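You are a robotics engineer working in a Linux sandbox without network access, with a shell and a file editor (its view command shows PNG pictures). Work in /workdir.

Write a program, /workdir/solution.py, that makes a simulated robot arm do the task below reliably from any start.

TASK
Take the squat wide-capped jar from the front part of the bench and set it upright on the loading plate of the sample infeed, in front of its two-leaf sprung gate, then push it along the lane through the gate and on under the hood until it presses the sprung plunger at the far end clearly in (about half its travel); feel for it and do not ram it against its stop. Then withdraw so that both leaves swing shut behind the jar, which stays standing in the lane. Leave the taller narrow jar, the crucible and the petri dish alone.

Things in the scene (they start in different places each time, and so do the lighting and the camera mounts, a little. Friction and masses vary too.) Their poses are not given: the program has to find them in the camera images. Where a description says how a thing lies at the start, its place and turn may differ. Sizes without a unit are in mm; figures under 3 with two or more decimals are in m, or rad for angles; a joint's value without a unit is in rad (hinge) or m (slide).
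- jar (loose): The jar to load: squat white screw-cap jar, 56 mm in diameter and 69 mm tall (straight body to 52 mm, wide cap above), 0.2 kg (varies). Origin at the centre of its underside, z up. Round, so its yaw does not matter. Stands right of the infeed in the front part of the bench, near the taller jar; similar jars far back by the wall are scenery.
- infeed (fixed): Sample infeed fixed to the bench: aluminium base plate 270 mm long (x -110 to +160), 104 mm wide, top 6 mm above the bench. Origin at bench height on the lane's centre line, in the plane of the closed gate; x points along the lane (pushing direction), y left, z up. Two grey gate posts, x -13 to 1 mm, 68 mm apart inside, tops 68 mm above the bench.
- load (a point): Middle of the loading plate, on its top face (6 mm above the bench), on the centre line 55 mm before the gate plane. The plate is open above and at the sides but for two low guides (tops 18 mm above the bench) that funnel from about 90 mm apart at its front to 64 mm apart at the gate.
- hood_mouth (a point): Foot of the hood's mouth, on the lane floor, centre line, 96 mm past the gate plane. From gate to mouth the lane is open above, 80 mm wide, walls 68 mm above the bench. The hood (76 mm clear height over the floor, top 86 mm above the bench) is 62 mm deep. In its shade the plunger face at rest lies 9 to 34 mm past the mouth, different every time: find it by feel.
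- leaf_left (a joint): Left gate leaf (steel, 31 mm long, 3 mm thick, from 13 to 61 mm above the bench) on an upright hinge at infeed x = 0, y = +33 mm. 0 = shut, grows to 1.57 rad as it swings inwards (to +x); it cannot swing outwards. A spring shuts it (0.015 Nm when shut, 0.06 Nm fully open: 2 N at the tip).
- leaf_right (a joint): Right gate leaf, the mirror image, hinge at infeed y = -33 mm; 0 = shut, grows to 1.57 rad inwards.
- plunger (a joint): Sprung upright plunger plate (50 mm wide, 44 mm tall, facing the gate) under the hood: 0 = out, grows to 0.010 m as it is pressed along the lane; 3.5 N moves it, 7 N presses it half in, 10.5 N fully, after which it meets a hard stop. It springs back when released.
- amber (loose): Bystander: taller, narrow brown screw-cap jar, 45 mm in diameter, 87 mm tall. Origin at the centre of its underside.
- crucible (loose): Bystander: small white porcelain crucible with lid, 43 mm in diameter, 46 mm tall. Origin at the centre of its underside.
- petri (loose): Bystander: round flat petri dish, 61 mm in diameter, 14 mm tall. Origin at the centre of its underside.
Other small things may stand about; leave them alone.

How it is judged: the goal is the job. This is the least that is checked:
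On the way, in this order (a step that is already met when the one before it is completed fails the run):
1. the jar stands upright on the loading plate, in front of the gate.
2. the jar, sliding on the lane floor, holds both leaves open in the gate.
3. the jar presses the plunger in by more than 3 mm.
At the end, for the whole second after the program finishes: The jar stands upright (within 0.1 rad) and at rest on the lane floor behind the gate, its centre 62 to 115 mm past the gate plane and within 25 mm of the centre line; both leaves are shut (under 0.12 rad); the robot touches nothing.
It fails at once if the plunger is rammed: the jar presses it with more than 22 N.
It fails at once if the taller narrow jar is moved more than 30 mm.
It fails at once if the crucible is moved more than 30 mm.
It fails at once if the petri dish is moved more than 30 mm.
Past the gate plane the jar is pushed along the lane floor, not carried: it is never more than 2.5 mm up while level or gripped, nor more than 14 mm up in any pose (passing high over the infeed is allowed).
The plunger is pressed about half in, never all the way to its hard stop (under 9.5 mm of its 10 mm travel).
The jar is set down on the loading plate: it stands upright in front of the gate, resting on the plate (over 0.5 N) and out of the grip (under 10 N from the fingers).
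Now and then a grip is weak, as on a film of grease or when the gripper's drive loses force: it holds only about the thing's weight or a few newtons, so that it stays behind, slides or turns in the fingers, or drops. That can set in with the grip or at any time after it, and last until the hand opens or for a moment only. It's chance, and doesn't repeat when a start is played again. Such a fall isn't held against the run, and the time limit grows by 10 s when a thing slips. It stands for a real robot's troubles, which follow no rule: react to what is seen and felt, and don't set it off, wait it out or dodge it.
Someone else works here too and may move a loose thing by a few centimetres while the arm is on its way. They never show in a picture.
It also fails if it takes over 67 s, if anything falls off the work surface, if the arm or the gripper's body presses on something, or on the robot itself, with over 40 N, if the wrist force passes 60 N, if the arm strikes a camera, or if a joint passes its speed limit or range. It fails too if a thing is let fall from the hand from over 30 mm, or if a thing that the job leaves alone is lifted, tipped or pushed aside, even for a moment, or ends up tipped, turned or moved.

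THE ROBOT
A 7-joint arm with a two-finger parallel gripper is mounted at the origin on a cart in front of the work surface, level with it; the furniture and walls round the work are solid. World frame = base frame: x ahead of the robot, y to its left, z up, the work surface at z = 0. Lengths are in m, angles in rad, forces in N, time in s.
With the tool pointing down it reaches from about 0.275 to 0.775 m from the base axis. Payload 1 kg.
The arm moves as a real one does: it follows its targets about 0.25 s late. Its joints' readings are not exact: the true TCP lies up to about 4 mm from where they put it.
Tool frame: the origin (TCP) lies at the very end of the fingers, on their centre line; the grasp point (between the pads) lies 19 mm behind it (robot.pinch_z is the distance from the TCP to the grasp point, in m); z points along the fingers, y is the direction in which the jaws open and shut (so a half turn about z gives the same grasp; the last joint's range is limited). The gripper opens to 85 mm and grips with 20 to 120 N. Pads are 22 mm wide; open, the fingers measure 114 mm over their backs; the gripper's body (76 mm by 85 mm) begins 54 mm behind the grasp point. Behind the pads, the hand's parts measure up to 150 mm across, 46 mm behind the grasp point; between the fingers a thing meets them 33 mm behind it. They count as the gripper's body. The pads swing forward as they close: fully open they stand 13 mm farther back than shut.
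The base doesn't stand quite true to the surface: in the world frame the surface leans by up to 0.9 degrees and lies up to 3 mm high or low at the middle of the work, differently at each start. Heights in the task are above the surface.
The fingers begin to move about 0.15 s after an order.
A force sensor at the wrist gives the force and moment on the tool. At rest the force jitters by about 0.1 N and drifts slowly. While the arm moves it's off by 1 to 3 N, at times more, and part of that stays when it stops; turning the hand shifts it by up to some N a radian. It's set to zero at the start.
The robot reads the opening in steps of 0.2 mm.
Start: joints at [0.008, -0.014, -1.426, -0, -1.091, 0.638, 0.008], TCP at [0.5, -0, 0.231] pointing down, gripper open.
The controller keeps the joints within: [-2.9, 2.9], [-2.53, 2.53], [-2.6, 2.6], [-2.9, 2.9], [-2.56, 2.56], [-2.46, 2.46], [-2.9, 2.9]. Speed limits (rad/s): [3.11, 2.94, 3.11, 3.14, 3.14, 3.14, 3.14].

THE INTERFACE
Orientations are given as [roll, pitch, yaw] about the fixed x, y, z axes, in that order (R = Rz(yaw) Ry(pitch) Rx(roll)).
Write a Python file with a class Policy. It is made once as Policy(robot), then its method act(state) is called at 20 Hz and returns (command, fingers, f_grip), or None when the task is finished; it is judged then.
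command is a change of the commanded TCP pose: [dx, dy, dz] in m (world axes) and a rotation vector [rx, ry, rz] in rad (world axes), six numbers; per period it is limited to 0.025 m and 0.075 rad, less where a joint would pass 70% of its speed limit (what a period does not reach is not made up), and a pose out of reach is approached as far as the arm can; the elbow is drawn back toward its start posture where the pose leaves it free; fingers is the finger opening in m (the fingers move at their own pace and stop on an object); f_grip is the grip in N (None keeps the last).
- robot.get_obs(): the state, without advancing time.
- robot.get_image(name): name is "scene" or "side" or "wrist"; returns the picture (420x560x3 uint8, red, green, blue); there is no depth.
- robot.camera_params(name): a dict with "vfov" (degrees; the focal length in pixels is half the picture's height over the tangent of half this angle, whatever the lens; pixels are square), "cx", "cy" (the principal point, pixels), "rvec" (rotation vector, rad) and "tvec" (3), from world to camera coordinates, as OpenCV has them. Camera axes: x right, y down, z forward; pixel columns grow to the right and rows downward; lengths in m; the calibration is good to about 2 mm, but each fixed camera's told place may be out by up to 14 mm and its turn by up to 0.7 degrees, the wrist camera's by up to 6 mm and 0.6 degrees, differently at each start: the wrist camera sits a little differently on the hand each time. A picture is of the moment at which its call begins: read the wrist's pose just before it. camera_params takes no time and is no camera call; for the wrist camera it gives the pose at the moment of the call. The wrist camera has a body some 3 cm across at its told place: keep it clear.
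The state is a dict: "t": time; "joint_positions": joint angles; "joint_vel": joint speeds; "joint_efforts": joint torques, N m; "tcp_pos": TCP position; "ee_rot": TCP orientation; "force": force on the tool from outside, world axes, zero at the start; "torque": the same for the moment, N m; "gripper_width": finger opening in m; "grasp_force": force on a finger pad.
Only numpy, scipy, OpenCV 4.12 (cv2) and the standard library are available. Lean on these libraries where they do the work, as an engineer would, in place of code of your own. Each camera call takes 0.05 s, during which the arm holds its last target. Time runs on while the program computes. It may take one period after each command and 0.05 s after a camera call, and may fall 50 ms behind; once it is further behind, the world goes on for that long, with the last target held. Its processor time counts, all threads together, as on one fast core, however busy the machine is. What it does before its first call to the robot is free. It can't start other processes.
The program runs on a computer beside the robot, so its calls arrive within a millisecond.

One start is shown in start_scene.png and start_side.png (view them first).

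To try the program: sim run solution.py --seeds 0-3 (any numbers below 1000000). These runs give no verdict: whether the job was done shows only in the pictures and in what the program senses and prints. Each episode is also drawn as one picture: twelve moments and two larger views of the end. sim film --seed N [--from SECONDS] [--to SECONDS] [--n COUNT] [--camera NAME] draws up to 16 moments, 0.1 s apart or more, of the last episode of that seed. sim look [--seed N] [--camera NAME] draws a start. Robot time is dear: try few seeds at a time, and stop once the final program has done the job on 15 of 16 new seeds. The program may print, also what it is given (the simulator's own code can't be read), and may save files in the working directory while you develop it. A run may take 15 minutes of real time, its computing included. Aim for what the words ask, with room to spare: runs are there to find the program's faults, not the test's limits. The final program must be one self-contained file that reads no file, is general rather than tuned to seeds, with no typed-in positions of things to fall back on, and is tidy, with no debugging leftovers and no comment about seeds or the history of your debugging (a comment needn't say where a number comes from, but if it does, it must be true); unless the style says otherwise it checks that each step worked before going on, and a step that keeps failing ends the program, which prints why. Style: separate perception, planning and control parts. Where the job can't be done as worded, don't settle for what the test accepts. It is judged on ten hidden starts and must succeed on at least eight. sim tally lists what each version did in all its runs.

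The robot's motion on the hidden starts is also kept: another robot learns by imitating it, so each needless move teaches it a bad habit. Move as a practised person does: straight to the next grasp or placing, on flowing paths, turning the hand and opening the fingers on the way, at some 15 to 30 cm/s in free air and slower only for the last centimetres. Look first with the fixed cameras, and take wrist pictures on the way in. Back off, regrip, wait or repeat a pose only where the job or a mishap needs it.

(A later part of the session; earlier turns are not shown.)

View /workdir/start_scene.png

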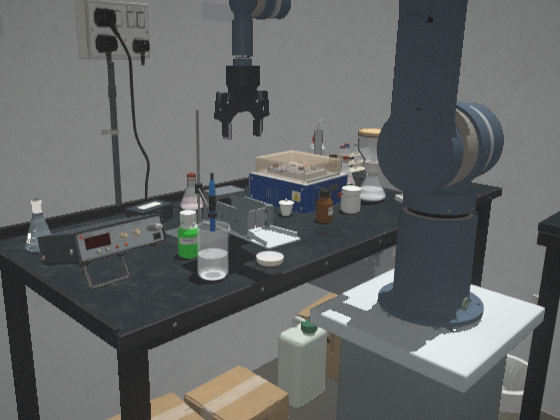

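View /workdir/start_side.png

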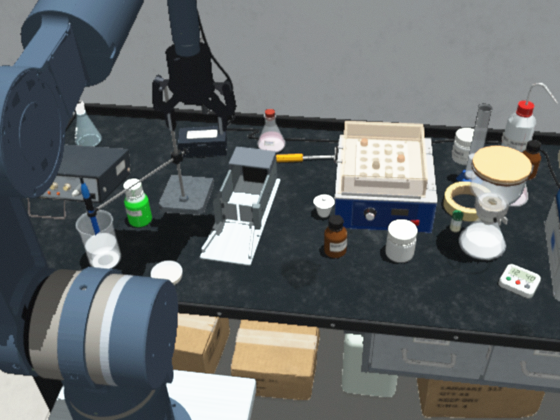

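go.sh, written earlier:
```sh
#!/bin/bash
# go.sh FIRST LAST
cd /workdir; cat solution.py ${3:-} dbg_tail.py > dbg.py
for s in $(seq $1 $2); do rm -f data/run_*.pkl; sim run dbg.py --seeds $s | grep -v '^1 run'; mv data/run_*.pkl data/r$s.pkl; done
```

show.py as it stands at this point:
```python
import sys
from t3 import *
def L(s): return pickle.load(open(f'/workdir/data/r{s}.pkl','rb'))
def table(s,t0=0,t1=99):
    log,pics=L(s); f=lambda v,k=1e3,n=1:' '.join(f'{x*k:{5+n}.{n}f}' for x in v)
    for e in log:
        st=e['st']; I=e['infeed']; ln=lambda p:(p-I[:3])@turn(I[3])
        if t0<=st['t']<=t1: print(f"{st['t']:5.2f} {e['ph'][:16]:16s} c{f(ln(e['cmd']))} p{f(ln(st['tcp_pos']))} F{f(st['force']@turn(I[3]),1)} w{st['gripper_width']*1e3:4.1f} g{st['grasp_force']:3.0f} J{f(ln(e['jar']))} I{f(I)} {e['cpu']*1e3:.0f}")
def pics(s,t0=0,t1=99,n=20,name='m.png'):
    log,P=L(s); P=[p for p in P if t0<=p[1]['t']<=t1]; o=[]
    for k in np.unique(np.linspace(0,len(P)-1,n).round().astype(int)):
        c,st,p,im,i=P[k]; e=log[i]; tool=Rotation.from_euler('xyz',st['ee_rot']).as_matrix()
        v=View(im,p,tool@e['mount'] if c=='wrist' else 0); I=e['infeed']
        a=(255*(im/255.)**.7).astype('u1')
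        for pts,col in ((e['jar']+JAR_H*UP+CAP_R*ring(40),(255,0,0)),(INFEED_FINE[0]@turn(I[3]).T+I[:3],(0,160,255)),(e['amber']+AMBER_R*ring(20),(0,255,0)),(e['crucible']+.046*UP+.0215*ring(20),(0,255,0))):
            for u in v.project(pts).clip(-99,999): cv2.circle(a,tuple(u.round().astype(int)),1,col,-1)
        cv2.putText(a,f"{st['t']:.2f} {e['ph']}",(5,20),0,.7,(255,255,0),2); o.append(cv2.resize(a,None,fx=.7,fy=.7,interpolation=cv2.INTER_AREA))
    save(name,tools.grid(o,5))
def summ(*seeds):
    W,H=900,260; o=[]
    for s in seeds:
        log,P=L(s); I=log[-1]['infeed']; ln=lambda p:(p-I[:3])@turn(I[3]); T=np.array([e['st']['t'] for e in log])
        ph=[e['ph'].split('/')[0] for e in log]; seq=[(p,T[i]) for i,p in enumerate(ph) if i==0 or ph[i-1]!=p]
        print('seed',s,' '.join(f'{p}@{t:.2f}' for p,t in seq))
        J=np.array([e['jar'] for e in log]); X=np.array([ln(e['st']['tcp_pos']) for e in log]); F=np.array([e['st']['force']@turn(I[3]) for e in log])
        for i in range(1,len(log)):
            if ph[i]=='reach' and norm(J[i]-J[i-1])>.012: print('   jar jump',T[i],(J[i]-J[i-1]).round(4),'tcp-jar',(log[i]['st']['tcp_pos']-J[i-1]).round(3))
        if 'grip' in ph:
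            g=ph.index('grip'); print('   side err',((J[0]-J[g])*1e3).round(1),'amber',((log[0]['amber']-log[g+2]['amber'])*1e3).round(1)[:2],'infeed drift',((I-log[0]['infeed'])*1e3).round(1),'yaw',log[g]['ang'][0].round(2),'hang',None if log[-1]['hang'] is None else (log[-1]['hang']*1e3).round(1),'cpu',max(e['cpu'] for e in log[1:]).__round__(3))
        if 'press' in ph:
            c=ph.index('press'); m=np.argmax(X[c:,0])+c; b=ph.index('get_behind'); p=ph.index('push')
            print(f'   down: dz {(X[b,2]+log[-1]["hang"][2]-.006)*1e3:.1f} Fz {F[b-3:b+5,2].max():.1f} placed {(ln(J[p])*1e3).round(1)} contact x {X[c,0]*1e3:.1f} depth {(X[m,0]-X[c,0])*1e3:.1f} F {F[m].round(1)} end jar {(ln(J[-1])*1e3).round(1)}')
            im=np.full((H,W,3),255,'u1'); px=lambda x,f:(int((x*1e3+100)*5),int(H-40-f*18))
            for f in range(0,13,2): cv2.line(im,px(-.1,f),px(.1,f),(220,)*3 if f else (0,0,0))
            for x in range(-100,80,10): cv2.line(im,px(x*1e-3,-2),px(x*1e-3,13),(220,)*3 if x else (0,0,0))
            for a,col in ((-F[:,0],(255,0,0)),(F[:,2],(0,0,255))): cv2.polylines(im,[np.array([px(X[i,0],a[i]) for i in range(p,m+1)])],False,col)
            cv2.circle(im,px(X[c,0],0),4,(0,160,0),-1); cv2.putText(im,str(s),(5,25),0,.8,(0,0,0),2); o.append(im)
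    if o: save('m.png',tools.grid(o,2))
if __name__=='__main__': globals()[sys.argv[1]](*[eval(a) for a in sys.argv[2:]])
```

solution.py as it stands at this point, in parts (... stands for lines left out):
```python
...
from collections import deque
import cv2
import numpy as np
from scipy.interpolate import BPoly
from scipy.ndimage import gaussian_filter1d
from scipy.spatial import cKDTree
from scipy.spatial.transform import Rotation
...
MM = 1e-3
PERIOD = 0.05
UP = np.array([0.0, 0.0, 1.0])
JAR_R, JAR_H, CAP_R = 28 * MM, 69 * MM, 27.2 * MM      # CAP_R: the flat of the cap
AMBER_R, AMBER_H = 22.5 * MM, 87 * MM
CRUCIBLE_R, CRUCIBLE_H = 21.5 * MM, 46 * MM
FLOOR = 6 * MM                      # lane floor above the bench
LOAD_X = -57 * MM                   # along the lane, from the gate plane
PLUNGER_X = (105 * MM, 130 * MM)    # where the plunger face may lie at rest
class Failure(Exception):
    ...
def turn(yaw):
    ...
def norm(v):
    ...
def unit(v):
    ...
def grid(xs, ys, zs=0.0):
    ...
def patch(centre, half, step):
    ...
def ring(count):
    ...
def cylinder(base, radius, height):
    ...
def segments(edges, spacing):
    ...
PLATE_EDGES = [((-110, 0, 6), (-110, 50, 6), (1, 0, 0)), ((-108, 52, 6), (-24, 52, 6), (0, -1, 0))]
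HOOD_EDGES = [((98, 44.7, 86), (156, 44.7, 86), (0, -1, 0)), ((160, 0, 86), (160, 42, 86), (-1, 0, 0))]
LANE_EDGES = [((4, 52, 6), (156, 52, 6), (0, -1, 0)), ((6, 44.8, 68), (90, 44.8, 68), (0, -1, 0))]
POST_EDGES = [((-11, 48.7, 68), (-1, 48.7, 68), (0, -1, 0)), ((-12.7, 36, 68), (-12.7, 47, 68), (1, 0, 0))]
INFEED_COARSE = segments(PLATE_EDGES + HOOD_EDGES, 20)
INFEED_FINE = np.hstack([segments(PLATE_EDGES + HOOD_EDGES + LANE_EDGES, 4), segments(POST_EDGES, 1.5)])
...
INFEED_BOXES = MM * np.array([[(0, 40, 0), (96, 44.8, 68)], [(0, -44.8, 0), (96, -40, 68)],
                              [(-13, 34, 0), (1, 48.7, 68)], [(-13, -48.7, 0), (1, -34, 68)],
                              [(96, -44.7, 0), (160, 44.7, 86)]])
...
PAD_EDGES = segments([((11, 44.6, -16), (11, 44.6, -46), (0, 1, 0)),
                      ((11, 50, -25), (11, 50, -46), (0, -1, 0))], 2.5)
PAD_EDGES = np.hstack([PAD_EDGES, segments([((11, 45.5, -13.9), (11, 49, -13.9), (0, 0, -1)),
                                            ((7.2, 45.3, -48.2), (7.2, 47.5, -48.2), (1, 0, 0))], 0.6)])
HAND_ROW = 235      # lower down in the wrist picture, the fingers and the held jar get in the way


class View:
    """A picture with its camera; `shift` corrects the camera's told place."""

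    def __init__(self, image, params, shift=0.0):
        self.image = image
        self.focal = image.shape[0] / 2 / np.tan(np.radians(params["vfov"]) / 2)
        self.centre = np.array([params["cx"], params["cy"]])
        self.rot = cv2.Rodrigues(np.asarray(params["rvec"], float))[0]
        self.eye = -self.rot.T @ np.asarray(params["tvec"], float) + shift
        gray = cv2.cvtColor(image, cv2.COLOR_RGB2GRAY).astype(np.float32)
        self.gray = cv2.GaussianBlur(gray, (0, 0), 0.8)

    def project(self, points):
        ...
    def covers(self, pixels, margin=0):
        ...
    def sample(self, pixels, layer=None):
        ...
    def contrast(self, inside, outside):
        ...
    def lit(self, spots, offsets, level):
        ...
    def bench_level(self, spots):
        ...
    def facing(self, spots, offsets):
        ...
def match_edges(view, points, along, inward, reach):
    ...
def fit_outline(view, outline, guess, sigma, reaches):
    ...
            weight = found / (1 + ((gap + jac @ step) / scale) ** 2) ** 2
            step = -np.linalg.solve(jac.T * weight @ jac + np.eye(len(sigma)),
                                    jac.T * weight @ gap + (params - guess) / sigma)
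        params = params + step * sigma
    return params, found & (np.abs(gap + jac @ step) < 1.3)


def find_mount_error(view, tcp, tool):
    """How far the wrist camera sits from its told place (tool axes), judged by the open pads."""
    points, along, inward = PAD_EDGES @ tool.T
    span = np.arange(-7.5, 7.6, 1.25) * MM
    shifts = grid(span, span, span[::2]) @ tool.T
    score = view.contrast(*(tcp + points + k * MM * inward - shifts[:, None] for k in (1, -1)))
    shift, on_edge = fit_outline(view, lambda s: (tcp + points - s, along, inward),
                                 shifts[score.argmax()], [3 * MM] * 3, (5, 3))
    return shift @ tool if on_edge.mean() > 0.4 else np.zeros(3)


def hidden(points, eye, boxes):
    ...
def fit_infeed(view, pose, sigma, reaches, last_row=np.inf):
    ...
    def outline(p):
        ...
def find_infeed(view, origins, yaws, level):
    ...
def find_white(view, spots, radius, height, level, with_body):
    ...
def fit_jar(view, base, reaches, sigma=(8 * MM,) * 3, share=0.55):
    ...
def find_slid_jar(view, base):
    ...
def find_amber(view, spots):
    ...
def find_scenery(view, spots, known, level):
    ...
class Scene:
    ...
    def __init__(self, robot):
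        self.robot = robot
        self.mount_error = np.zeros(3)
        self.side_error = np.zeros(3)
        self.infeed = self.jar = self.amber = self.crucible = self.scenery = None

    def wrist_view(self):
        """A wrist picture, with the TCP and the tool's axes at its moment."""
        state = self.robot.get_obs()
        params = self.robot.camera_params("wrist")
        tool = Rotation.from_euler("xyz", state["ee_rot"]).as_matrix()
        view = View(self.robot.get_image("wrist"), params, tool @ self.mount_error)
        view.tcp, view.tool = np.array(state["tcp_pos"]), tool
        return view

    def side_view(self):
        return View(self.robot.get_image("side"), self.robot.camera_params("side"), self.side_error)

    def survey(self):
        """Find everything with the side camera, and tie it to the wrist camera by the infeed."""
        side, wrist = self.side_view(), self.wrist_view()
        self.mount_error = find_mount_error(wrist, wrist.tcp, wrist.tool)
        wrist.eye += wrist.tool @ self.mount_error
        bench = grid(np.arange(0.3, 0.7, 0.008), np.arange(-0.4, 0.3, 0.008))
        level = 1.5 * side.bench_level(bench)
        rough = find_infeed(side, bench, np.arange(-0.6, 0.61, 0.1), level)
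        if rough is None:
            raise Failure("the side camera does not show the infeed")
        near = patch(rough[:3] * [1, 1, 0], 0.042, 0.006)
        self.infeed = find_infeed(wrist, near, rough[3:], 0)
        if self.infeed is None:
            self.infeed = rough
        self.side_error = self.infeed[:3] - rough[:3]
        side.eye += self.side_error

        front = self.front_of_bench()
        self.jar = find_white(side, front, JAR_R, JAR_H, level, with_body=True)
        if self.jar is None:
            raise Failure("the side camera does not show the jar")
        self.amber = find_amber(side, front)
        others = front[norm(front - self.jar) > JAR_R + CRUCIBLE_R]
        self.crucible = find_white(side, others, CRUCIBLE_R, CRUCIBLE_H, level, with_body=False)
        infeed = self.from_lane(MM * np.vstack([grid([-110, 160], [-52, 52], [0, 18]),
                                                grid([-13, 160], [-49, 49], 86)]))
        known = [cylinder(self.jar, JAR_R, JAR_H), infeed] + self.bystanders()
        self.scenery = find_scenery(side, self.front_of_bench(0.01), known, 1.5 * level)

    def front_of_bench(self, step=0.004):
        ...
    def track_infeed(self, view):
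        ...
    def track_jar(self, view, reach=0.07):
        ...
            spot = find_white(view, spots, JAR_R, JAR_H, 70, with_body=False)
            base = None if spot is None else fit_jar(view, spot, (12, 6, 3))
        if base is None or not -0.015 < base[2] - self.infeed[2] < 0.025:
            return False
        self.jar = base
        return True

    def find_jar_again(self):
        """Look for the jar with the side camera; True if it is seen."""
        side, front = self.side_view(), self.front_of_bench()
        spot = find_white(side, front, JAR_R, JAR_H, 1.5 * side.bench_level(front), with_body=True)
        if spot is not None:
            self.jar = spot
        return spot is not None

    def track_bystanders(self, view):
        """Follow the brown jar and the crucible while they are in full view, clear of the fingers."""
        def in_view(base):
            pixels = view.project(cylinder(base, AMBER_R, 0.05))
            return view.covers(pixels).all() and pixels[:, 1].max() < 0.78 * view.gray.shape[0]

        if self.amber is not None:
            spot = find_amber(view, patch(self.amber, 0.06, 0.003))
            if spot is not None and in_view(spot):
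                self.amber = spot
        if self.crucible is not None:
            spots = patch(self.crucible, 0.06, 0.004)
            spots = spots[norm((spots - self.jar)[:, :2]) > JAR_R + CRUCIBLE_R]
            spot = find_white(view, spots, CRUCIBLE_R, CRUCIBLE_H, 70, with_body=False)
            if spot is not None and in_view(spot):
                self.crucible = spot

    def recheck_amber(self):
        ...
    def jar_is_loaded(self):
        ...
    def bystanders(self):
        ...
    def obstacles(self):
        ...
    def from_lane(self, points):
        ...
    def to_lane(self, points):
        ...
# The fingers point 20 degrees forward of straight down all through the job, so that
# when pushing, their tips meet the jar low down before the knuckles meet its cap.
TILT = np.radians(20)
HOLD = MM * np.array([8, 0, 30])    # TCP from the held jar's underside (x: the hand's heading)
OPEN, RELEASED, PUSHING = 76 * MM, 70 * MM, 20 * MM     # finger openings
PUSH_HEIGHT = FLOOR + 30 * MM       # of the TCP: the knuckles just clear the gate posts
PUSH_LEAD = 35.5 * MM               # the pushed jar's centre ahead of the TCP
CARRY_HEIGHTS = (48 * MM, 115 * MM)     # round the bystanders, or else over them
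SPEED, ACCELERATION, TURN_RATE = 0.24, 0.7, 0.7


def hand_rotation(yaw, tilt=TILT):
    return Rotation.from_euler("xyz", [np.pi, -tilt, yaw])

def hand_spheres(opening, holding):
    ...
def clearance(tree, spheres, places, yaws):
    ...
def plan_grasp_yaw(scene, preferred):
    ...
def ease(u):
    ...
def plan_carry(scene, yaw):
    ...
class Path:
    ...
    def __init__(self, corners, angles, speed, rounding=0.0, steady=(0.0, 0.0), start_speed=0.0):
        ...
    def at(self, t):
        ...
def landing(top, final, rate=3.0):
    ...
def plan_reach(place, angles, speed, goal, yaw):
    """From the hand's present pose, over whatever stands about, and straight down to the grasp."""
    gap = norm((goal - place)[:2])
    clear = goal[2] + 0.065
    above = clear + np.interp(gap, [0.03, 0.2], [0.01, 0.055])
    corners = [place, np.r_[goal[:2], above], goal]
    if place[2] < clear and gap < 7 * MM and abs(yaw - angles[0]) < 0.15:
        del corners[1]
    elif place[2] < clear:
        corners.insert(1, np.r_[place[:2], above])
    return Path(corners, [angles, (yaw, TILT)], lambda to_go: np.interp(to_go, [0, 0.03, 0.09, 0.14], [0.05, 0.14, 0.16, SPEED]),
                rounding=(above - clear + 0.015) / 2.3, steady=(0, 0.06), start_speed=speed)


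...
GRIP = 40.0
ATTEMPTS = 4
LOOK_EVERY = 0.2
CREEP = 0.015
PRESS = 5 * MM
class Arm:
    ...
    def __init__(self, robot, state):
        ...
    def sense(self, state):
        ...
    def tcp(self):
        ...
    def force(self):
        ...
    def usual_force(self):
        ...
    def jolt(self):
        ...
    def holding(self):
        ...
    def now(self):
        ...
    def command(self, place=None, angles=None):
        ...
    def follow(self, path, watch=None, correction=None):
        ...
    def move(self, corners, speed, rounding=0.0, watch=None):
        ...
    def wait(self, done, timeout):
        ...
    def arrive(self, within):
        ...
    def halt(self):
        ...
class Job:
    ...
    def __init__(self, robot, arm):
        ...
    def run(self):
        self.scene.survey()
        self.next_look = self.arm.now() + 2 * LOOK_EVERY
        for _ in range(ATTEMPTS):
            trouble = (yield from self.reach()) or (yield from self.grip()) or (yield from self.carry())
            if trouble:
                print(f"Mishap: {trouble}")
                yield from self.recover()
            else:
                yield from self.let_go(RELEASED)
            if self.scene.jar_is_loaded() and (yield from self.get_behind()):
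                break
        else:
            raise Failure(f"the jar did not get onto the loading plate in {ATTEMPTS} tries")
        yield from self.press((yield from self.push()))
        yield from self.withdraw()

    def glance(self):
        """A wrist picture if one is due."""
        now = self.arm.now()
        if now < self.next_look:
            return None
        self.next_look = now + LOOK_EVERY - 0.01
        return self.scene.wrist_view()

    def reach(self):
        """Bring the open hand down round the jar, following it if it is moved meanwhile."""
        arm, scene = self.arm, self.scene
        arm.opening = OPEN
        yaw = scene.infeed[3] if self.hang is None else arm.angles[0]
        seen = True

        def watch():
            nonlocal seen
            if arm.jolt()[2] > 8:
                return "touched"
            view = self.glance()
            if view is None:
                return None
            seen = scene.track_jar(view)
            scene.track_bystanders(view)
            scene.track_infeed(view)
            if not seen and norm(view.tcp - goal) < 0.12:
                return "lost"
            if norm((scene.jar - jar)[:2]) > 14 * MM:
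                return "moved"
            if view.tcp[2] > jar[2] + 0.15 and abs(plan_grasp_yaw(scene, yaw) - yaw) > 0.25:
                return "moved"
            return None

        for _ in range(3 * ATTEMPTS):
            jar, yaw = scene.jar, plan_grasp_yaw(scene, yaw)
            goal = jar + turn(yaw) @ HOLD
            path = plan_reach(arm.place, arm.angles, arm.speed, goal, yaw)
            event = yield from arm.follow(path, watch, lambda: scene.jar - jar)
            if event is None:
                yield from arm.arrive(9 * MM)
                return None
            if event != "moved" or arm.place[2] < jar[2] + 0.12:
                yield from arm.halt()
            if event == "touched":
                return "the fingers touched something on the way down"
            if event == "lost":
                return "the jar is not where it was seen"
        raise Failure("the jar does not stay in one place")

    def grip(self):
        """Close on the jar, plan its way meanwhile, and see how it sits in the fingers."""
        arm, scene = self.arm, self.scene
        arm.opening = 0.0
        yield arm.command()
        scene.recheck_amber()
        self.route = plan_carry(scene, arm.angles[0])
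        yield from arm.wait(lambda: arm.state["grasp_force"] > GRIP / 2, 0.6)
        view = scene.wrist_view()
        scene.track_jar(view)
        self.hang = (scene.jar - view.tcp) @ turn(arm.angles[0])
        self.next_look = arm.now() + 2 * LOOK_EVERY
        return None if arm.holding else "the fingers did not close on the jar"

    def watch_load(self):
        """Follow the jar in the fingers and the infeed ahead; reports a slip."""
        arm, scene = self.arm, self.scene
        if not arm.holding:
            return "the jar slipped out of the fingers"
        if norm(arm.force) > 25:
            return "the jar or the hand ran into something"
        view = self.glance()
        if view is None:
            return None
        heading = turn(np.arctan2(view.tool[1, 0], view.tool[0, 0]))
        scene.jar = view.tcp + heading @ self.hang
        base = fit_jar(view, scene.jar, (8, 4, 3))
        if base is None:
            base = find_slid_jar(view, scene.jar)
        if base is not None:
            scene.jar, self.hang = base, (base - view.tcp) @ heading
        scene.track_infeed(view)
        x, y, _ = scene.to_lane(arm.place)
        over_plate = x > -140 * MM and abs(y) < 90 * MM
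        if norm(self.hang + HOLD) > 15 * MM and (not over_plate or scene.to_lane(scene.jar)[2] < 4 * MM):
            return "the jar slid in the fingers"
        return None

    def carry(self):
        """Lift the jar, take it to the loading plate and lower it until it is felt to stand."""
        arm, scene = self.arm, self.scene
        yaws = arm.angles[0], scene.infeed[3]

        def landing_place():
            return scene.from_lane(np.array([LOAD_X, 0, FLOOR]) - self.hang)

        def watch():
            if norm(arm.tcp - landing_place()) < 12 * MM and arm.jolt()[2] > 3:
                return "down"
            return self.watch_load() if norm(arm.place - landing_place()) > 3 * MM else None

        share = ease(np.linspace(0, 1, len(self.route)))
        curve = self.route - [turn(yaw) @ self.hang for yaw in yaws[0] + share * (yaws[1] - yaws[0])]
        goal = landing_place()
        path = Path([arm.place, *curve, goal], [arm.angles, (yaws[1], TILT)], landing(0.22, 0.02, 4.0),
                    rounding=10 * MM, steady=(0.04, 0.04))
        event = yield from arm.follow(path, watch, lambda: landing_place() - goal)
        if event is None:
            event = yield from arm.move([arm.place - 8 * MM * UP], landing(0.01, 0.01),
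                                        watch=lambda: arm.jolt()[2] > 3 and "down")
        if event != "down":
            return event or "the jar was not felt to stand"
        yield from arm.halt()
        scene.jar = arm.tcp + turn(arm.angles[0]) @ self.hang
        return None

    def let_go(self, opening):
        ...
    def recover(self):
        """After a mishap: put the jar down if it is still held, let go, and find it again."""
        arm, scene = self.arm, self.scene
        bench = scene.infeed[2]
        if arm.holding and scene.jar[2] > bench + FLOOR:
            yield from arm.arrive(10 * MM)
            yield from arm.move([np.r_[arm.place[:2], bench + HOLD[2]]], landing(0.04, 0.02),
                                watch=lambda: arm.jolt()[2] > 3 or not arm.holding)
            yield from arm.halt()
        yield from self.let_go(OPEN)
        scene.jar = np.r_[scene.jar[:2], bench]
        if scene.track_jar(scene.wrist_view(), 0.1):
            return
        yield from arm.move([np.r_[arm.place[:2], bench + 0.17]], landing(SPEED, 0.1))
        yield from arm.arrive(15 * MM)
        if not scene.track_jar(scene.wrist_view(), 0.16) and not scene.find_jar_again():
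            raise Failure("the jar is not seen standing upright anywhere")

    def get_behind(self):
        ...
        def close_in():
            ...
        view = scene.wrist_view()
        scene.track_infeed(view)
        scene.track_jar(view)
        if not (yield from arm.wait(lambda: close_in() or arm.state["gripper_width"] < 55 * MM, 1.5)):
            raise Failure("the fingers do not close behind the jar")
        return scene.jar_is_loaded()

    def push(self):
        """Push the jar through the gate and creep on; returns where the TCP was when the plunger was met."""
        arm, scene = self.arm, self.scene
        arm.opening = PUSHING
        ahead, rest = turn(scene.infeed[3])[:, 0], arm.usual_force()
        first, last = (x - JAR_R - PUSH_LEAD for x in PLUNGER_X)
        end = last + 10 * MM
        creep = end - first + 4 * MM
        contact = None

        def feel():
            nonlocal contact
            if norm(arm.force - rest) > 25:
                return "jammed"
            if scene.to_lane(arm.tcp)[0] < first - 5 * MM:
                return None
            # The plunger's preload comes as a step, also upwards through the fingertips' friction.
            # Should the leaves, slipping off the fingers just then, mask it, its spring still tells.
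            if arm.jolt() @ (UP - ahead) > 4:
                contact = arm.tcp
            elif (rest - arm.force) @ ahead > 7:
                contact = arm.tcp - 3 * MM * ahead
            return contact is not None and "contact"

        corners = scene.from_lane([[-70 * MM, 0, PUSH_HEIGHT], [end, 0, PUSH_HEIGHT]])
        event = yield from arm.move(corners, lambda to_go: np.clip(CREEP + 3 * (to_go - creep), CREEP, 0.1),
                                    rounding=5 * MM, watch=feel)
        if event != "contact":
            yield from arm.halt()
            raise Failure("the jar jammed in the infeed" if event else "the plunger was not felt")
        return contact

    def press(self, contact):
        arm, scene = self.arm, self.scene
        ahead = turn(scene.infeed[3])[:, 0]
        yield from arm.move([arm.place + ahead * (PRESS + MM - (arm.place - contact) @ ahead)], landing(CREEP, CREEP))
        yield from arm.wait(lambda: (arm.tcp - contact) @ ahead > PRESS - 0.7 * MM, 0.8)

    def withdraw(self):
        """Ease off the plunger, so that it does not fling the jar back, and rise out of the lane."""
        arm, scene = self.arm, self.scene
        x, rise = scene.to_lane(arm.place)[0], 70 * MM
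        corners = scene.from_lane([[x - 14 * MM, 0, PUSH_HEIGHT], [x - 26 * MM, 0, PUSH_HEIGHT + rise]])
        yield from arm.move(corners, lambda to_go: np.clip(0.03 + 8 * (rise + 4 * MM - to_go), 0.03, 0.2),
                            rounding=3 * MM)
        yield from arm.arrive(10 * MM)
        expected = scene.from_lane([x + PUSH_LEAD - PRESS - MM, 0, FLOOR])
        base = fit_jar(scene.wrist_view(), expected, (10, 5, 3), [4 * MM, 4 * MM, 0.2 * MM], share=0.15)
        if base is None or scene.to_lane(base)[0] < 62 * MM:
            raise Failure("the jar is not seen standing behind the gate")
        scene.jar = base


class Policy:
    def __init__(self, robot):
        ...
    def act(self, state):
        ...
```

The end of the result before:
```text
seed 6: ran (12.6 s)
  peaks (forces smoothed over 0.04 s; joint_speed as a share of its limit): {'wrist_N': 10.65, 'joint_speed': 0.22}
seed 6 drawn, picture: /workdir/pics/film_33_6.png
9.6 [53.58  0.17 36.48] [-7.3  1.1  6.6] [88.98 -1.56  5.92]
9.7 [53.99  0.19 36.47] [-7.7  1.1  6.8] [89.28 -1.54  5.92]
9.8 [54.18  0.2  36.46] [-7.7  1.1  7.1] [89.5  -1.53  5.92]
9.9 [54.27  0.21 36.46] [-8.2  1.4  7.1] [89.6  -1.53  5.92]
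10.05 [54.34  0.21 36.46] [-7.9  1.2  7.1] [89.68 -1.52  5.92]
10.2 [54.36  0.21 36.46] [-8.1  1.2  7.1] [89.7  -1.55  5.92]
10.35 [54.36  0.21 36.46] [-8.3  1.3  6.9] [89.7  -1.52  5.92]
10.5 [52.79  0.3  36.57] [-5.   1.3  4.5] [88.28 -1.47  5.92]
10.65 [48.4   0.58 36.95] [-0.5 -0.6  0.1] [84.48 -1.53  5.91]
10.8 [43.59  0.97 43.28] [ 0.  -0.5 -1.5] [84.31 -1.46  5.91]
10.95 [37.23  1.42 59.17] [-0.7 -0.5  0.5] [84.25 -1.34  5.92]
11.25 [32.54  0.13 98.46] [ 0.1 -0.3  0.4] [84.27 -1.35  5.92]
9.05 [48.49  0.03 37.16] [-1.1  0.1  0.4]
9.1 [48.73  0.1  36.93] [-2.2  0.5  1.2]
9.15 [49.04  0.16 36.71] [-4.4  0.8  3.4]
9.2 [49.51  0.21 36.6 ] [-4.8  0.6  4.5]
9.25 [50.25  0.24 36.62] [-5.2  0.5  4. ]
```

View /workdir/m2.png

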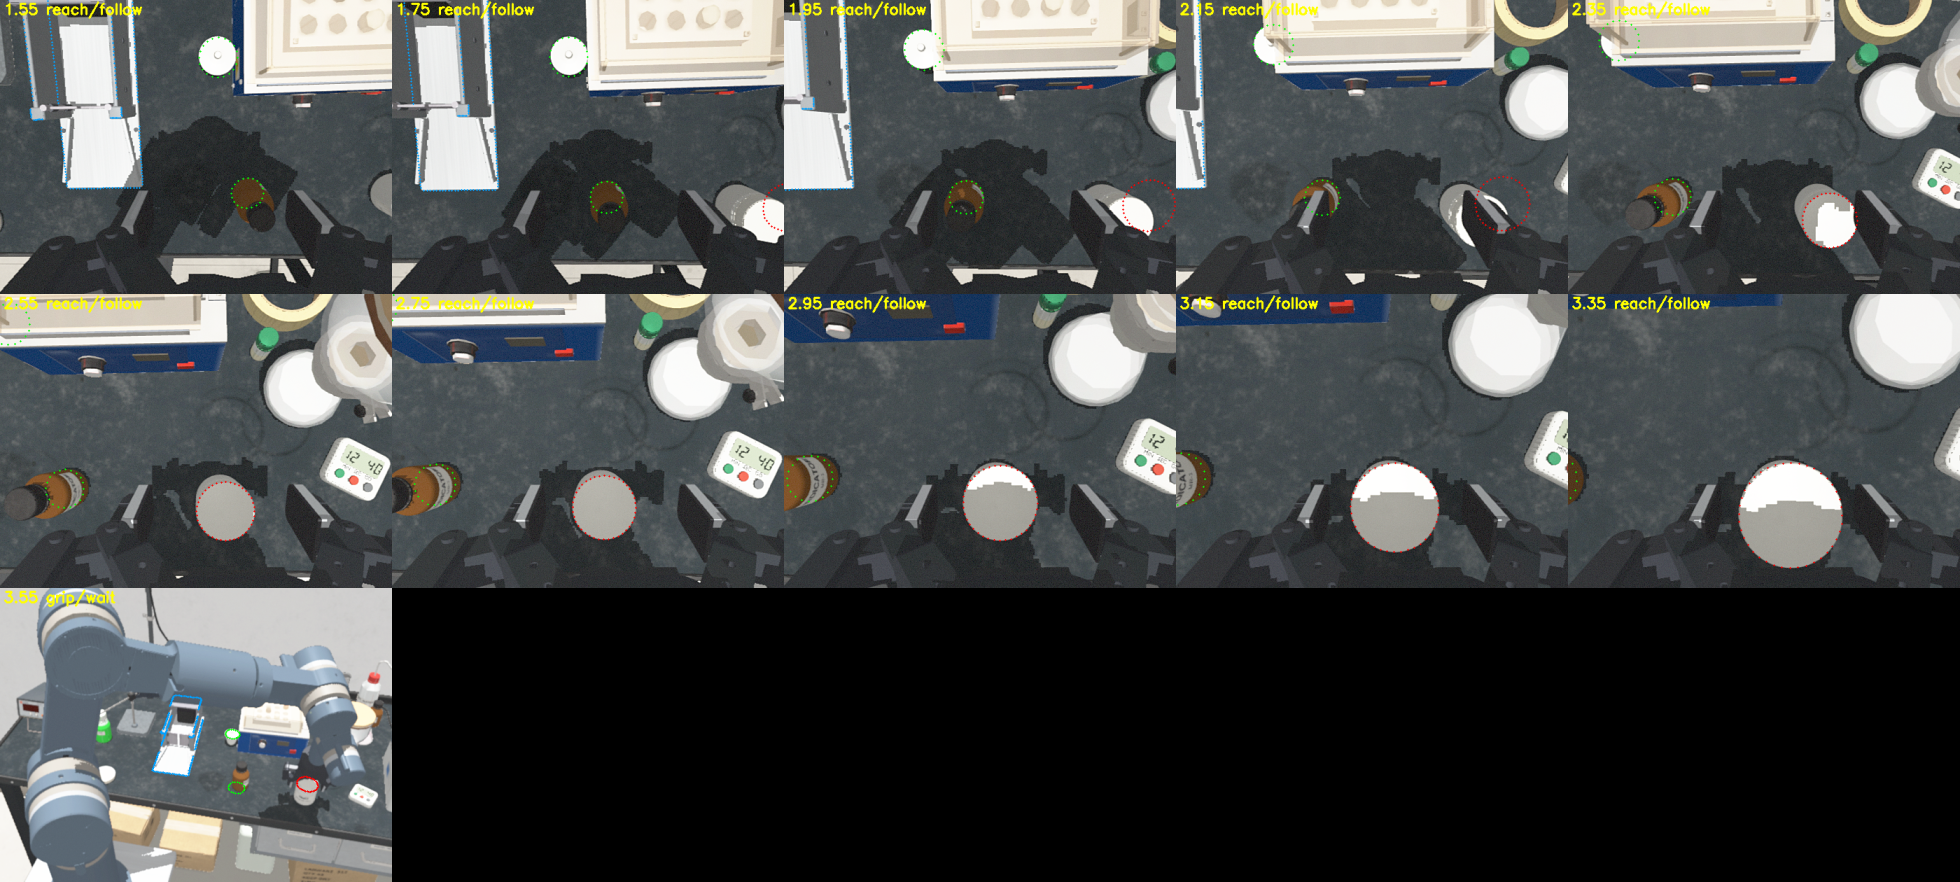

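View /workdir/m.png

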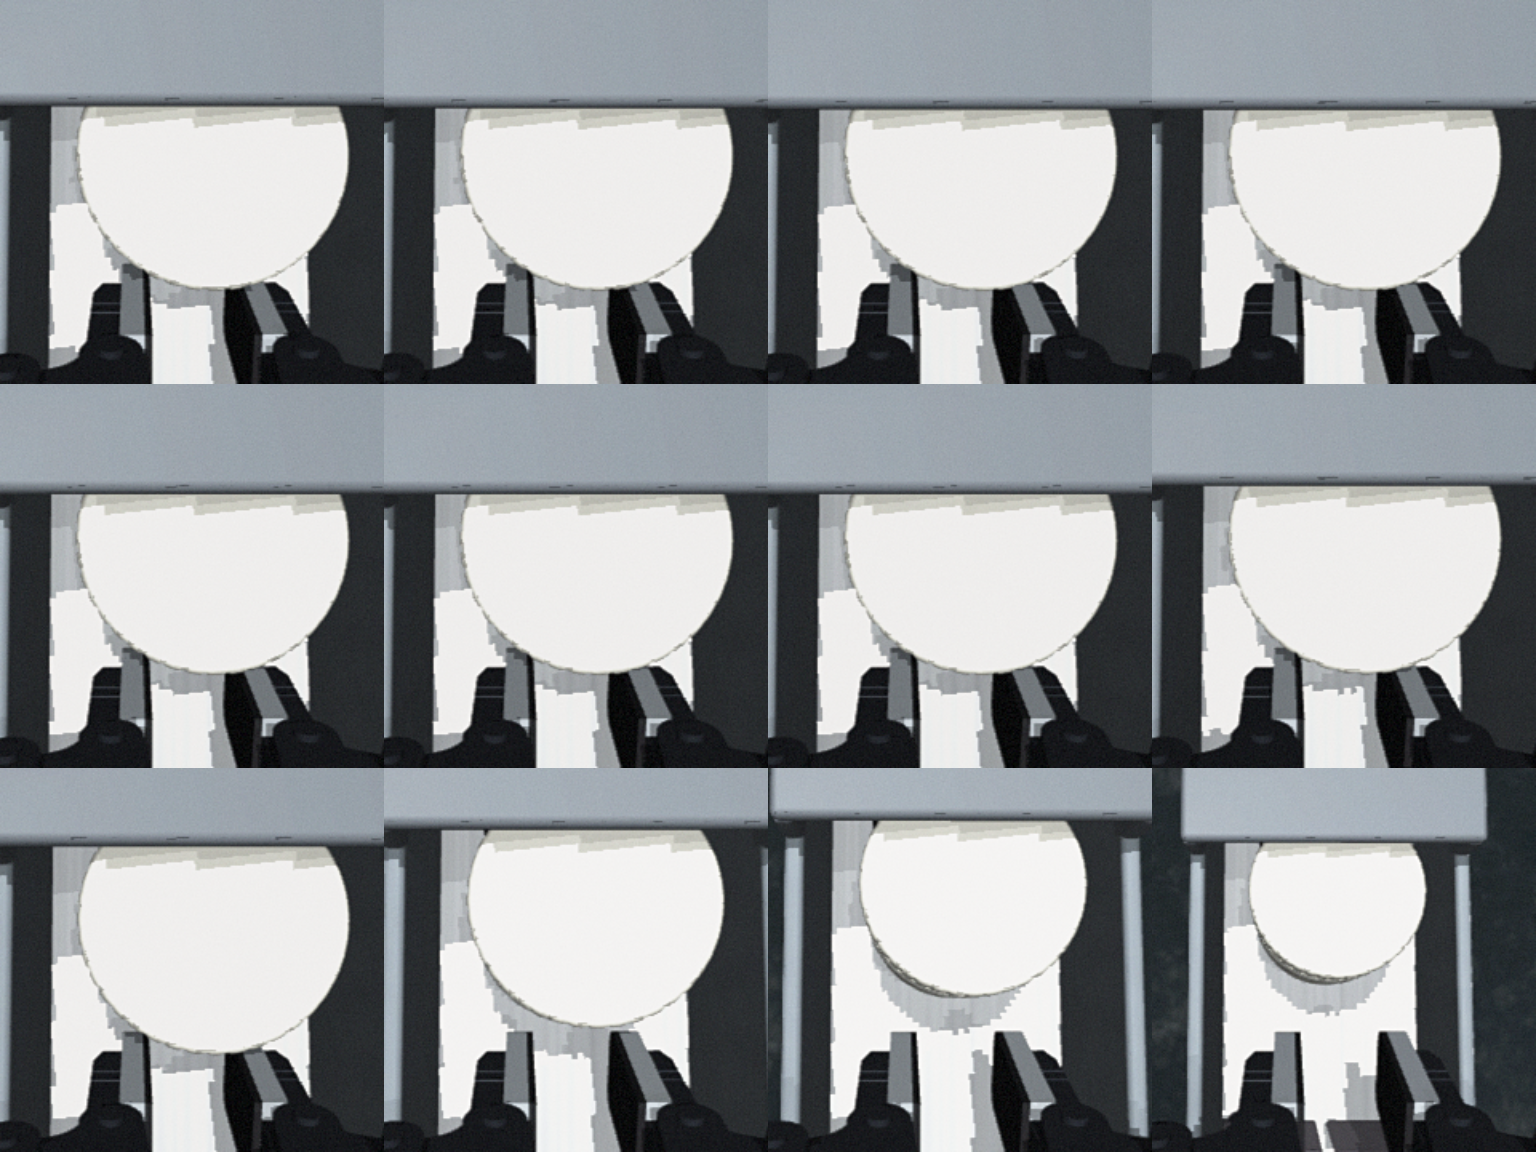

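```bash
cd /workdir; python3 - <<'E'
s=open('solution.py').read()
def rep(a,b):
    global s
    assert s.count(a)==1,(s.count(a),a); s=s.replace(a,b)
def between(a,b,new):
    global s
    i=s.index(a); j=s.index(b,i); s=s[:i]+new+s[j:]
between('    def find_jar_again','    def track_bystanders','''    def recheck_jar(self, spots):
        """See with the side camera whether the jar has gone to another of the spots; True if it is seen."""
        spot = find_white(self.side_view(), spots, JAR_R, JAR_H, self.light, with_body=True)
        if spot is not None and norm((spot - self.jar)[:2]) > 14 * MM:
            self.jar = spot
        return spot is not None

''')
rep("        self.side_error = np.zeros(3)\n","        self.side_error = np.zeros(3)\n        self.light = None       # grey level in the side picture that is clearly above the bench's\n")
rep("level = 1.5 * side.bench_level(bench)","self.light = 1.5 * side.bench_level(bench)")
rep("0.1), level)","0.1), self.light)")
rep("front, JAR_R, JAR_H, level, with_body=True)","front, JAR_R, JAR_H, self.light, with_body=True)")
rep("CRUCIBLE_H, level, with_body=False)","CRUCIBLE_H, self.light, with_body=False)")
rep("known, 1.5 * level)","known, 1.5 * self.light)")
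rep("not scene.find_jar_again()","not scene.recheck_jar(scene.front_of_bench())")
rep('''    def __init__(self, image, params, shift=0.0):
        self.image = image
''','''    def __init__(self, image, params, shift=0.0, tcp=None, tool=None):
        self.image = image
        self.tcp, self.tool = tcp, tool     # for wrist pictures: the hand's pose at that moment
''')
between('''        """A wrist picture, with the TCP''','    def side_view','''        state = self.robot.get_obs()
        params = self.robot.camera_params("wrist")
        tool = Rotation.from_euler("xyz", state["ee_rot"]).as_matrix()
        return View(self.robot.get_image("wrist"), params, tool @ self.mount_error,
                    np.array(state["tcp_pos"]), tool)

''')
rep("def find_mount_error(view, tcp, tool):","def find_mount_error(view):")
rep("    points, along, inward = PAD_EDGES @ tool.T\n","    tcp, tool = view.tcp, view.tool\n    points, along, inward = PAD_EDGES @ tool.T\n")
rep("find_mount_error(wrist, wrist.tcp, wrist.tool)","find_mount_error(wrist)")
between('    def glance(self):','        for _ in range(3 * ATTEMPTS):','''    def look_is_due(self):
        now = self.arm.now()
        if now < self.next_look:
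            return False
        self.next_look = now + LOOK_EVERY - 0.01
        return True

    def reach(self):
        """Bring the open hand down round the jar, following it if it is moved meanwhile."""
        arm, scene = self.arm, self.scene
        arm.opening = OPEN
        yaw = scene.infeed[3] if self.hang is None else arm.angles[0]
        ask_side = False

        def watch():
            nonlocal ask_side
            if arm.jolt()[2] > 8:
                return "touched"
            if not self.look_is_due():
                return None
            close = norm(arm.tcp - goal) < 0.105
            if ask_side and not close:      # the jar was out of the wrist picture or behind a finger
                scene.recheck_jar(patch(scene.jar, 0.06, 0.004))
                ask_side = False
            else:
                view = scene.wrist_view()
                ask_side = not scene.track_jar(view)
                scene.track_bystanders(view)
                scene.track_infeed(view)
                if ask_side and close:
                    return "lost"
            if norm((scene.jar - jar)[:2]) > 14 * MM:
                return "moved"
            if not close and abs(plan_grasp_yaw(scene, yaw) - yaw) > 0.25:
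                return "moved"
            return None

''')
rep('''        view = self.glance()
        if view is None:
            return None
        heading''','''        if not self.look_is_due():
            return None
        view = scene.wrist_view()
        heading''')
rep('''        yield from arm.wait(lambda: arm.state["grasp_force"] > GRIP / 2, 0.6)
''','''        firm = yield from arm.wait(lambda: arm.state["grasp_force"] > GRIP / 2, 0.6)
''')
rep('''None if arm.holding else "the fingers did not close on the jar"''','''None if firm and arm.holding else "the fingers did not close firmly on the jar"''')
rep('''        if norm(arm.force) > 25:
            return "the jar or the hand ran into something"
''','')
rep('''                return "down"
            return self''','''                return "down"
            if norm(arm.force) > 25:
                return "blocked"
            return self''')
rep('''        if event != "down":
            return event or "the jar was not felt to stand"
        yield from arm.halt()
        scene.jar = arm.tcp + turn(arm.angles[0]) @ self.hang
        return None
''','''        if event not in ("down", "blocked"):
            return event or "the jar was not felt to stand"
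        yield from arm.halt()
        scene.jar = arm.tcp + turn(arm.angles[0]) @ self.hang
        return None if event == "down" else "the jar or the hand ran into something"
''')
rep("        yield from self.press((yield from self.push()))\n","        yield from self.push_through_gate(rest)\n        yield from self.press_plunger(rest)\n")
rep("        yield from self.push_through_gate(rest)\n","        rest = self.arm.usual_force()\n        yield from self.push_through_gate(rest)\n")
between('    def push(self):','    def withdraw','''    def push_through_gate(self, rest):
        """Push the jar along the lane, slowing to a creep short of the nearest the plunger can be."""
        arm, scene = self.arm, self.scene
        arm.opening = PUSHING
        corners = scene.from_lane([[x, 0, PUSH_HEIGHT] for x in (-70 * MM, FEEL_X[0] + MM)])
        if (yield from arm.move(corners, landing(0.1, CREEP), rounding=5 * MM,
                                watch=lambda: norm(arm.force - rest) > 20)):
            yield from arm.halt()
            raise Failure("the jar jammed in the gate")

    def press_plunger(self, rest):
        """Creep on until the plunger is felt, and press it half in from there.

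        Its preload comes as a step in the force, backwards and, through the fingertips' friction,
        upwards. Should the leaves mask the step by slipping off the fingers, its spring still tells.
        """
        arm, scene = self.arm, self.scene
        ahead = turn(scene.infeed[3])[:, 0]
        contact, before, deadline = None, rest, arm.now() + 6
        while True:
            x = scene.to_lane(arm.tcp)[0]
            load = (rest - arm.force) @ ahead
            if contact is not None and load < 7 and (arm.force - before) @ (UP - ahead) < 2:
                contact = None      # it did not last, so it was not the plunger
            if contact is None and x > FEEL_X[0]:
                before = arm.usual_force()
                if arm.jolt() @ (UP - ahead) > 4:
                    contact = x
                elif load > 7:
                    contact = x - 3 * MM
            if contact is not None and x > contact + PRESS - 0.5 * MM:
                return
            if load > 16 or arm.now() > deadline:
                yield from arm.halt()
                raise Failure("the plunger was not felt" if contact is None else "the plunger does not give")
            target = FEEL_X[1] if contact is None else contact + PRESS + 1.2 * MM      # the arm gives a little
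            yield arm.command(arm.place + ahead * min(CREEP * PERIOD, target - scene.to_lane(arm.place)[0]))

''')
rep('''CARRY_HEIGHTS =''','''# The stretch of the lane in which the TCP may come to feel the plunger, with margins.
FEEL_X = np.array(PLUNGER_X) - JAR_R - PUSH_LEAD + [-5 * MM, 10 * MM]
CARRY_HEIGHTS =''')
rep('''    return Path(corners, [angles, (yaw, TILT)], lambda to_go: np.interp(to_go, [0, 0.03, 0.09, 0.14], [0.05, 0.14, 0.16, SPEED]),
''','''    return Path(corners, [angles, (yaw, TILT)],
                lambda to_go: np.interp(to_go, [0, 0.03, 0.09, 0.14], [0.05, 0.14, 0.16, SPEED]),
''')
open('solution.py','w').write(s)

s=open('show.py').read()
rep("if 'press' in ph:","if 'press_plunger' in ph and 'withdraw' in ph:")
rep("c=ph.index('press'); m=np.argmax(X[c:,0])+c; b=ph.index('get_behind'); p=ph.index('push')","c=ph.index('press_plunger'); m=np.argmax(X[c:,0])+c; b=ph.index('let_go') if 'let_go' in ph else ph.index('get_behind'); p=ph.index('push_through_gate'); S=F[:,2]-F[:,0]; c=next(i for i in range(c,m+1) if S[i:m+1].min()>6.5)")
open('show.py','w').write(s)
E
./go.sh 7 14; python3 show.py summ 7 8 9 10 11 12 13 14
```

View /workdir/m.png

```text
seed 7: ran (12.1 s)
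  peaks (forces smoothed over 0.04 s; joint_speed as a share of its limit): {'wrist_N': 11.72, 'joint_speed': 0.24}
seed 7 drawn, picture: /workdir/pics/film_34_7.png
seed 8: ran (14.4 s, 0.05 s of it while the program computed)
  peaks (forces smoothed over 0.04 s; joint_speed as a share of its limit): {'wrist_N': 10.24, 'joint_speed': 0.23}; upsets: ['jar was moved 16 mm at 1.9 s']
seed 8 drawn, picture: /workdir/pics/film_35_8.png
seed 9: ran (15.15 s)
  peaks (forces smoothed over 0.04 s; joint_speed as a share of its limit): {'wrist_N': 11.3, 'joint_speed': 0.23}; upsets: ['jar was moved 22 mm at 2.2 s']
seed 9 drawn, picture: /workdir/pics/film_36_9.png
seed 10: ran (14.2 s)
  peaks (forces smoothed over 0.04 s; joint_speed as a share of its limit): {'wrist_N': 10.25, 'joint_speed': 0.23}
seed 10 drawn, picture: /workdir/pics/film_37_10.png
seed 11: ran (10.4 s)
  peaks (forces smoothed over 0.04 s; joint_speed as a share of its limit): {'wrist_N': 8.63, 'joint_speed': 0.21}
  printed:
    Stopped: the jar did not get onto the loading plate in 4 tries
seed 11 drawn, picture: /workdir/pics/film_38_11.png
seed 12: ran (14.6 s, 0.05 s of it while the program computed)
  peaks (forces smoothed over 0.04 s; joint_speed as a share of its limit): {'wrist_N': 13.1, 'joint_speed': 0.25}
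seed 12 drawn, picture: /workdir/pics/film_39_12.png
seed 13: ran (13.7 s)
  peaks (forces smoothed over 0.04 s; joint_speed as a share of its limit): {'wrist_N': 10.82, 'joint_speed': 0.26}; upsets: ['jar was moved 32 mm at 1.4 s']
seed 13 drawn, picture: /workdir/pics/film_40_13.png
seed 14: ran (14.7 s)
  peaks (forces smoothed over 0.04 s; joint_speed as a share of its limit): {'wrist_N': 9.8, 'joint_speed': 0.22}
seed 14 drawn, picture: /workdir/pics/film_41_14.png
seed 7 reach@0.00 grip@2.35 carry@2.70 let_go@5.20 get_behind@5.40 push_through_gate@6.20 press_plunger@8.10 withdraw@9.60 @10.75
   side err [3.9 0.2 2.1] amber [0. 0.] infeed drift [ 0.2  0.3  0.3 -2.6] yaw -0.08 hang [ -8.9   0.3 -32.6] cpu 0.048
   down: dz -0.4 Fz 11.3 placed [-54.8  -1.2   3.6] contact x 50.6 depth 5.1 F [-8.5 -0.1  8.4] end jar [85.  1.  6.]
seed 8 reach@0.00 grip@3.05 carry@3.40 let_go@6.50 get_behind@6.70 push_through_gate@7.50 press_plunger@9.40 withdraw@11.90 @13.05
   jar jump 2.1 [ 0.0098  0.0135 -0.0001] tcp-jar [0.016 0.043 0.157]
   side err [ -3.1 -11.2   0.4] amber [ 9. -1.] infeed drift [ 0.8 -0.2 -0.7 -2.8] yaw 0.08 hang [ -8.7  -0.  -34.8] cpu 0.049
   down: dz 0.2 Fz 4.3 placed [-55.5  -1.6   3.8] contact x 64.9 depth 4.6 F [-8.   0.1  6.4] end jar [100.4   1.8   6. ]
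seed 9 reach@0.00 grip@3.50 carry@3.85 let_go@7.50 get_behind@7.70 push_through_gate@8.50 press_plunger@10.40 withdraw@12.65 @13.80
   jar jump 2.5 [-0.016 -0.004  0.   ] tcp-jar [0.014 0.036 0.149]
   side err [28.  16.1 -2.4] amber [ 8.7 -0. ] infeed drift [-1.5 -0.3  1.6  0.1] yaw 0.08 hang [ -9.1   0.2 -32. ] cpu 0.045
   down: dz -0.4 Fz 6.9 placed [-54.5  -1.3   5.4] contact x 60.7 depth 4.9 F [-8.5 -0.6  7.7] end jar [96.3 -1.4  6. ]
seed 10 reach@0.00 grip@3.15 carry@3.50 let_go@6.85 get_behind@7.05 push_through_gate@7.85 press_plunger@9.75 withdraw@11.70 @12.85
   side err [3.2 2.5 1. ] amber [ 5.5 -2.5] infeed drift [-0.4 -2.3 -0.1 -6.3] yaw -0.1 hang [ -8.9   0.1 -32.9] cpu 0.068
   down: dz -0.1 Fz 8.9 placed [-54.6  -1.2   4. ] contact x 56.3 depth 4.9 F [-7.8  0.   6.6] end jar [90.9  0.8  6. ]
seed 11 reach@0.00 grip@2.90 carry@3.25 let_go@6.60 reach@6.80 grip@6.90 carry@7.25 let_go@7.35 reach@7.55 grip@7.70 carry@8.05 let_go@8.15 reach@8.35 grip@8.45 carry@8.80 let_go@8.90 @9.10
   side err [ 7.5 -4.7  2.7] amber [12.7 -3. ] infeed drift [-0.1 -6.5  3.5 -1.3] yaw -0.0 hang [ -8.6   0.1 -30.9] cpu 0.058
seed 12 reach@0.00 grip@3.40 carry@3.75 let_go@7.60 get_behind@7.80 push_through_gate@8.60 press_plunger@10.50 withdraw@12.10 @13.25
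   jar jump 2.1 [-0.0154 -0.0034  0.0016] tcp-jar [0.016 0.115 0.17 ]
   side err [14.9  2.9 -2.7] amber [ 7.5 -4.5] infeed drift [-0.1 -1.7  1.6  5.7] yaw -0.11 hang [ -8.9   0.1 -32.4] cpu 0.069
   down: dz -0.9 Fz 9.5 placed [-54.6  -0.2   3.1] contact x 51.8 depth 4.7 F [-9.   0.1  8.4] end jar [86.9  0.8  6. ]
seed 13 reach@0.00 grip@3.10 carry@3.45 let_go@7.00 get_behind@7.20 push_through_gate@8.00 press_plunger@9.90 withdraw@11.20 @12.35
   jar jump 1.5 [-0.02  -0.028  0.   ] tcp-jar [0.021 0.151 0.186]
   side err [23.5 30.6  1. ] amber [6.  1.5] infeed drift [-1.3  0.1  1.1 -0.9] yaw -0.12 hang [ -9.2   0.  -32.7] cpu 0.056
   down: dz -0.5 Fz 7.6 placed [-54.6  -0.8   4.2] contact x 47.6 depth 5.1 F [-8.7  0.1  6.4] end jar [84.2  0.6  6. ]
seed 14 reach@0.00 grip@3.20 carry@3.55 let_go@7.20 get_behind@7.40 push_through_gate@8.20 press_plunger@10.10 withdraw@12.20 @13.35
   jar jump 1.7 [-0.0124 -0.0017 -0.001 ] tcp-jar [0.026 0.168 0.186]
   side err [12.   0.8 -0.5] amber [ 8.8 -0.4] infeed drift [-1.8 -1.6  0.5  4.5] yaw 0.1 hang [ -8.9   0.1 -32.8] cpu 0.067
   down: dz -1.1 Fz 5.7 placed [-55.2  -0.1   3.7] contact x 59.2 depth 5.0 F [-7.7 -0.   6. ] end jar [93.9 -1.4  6. ]
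```

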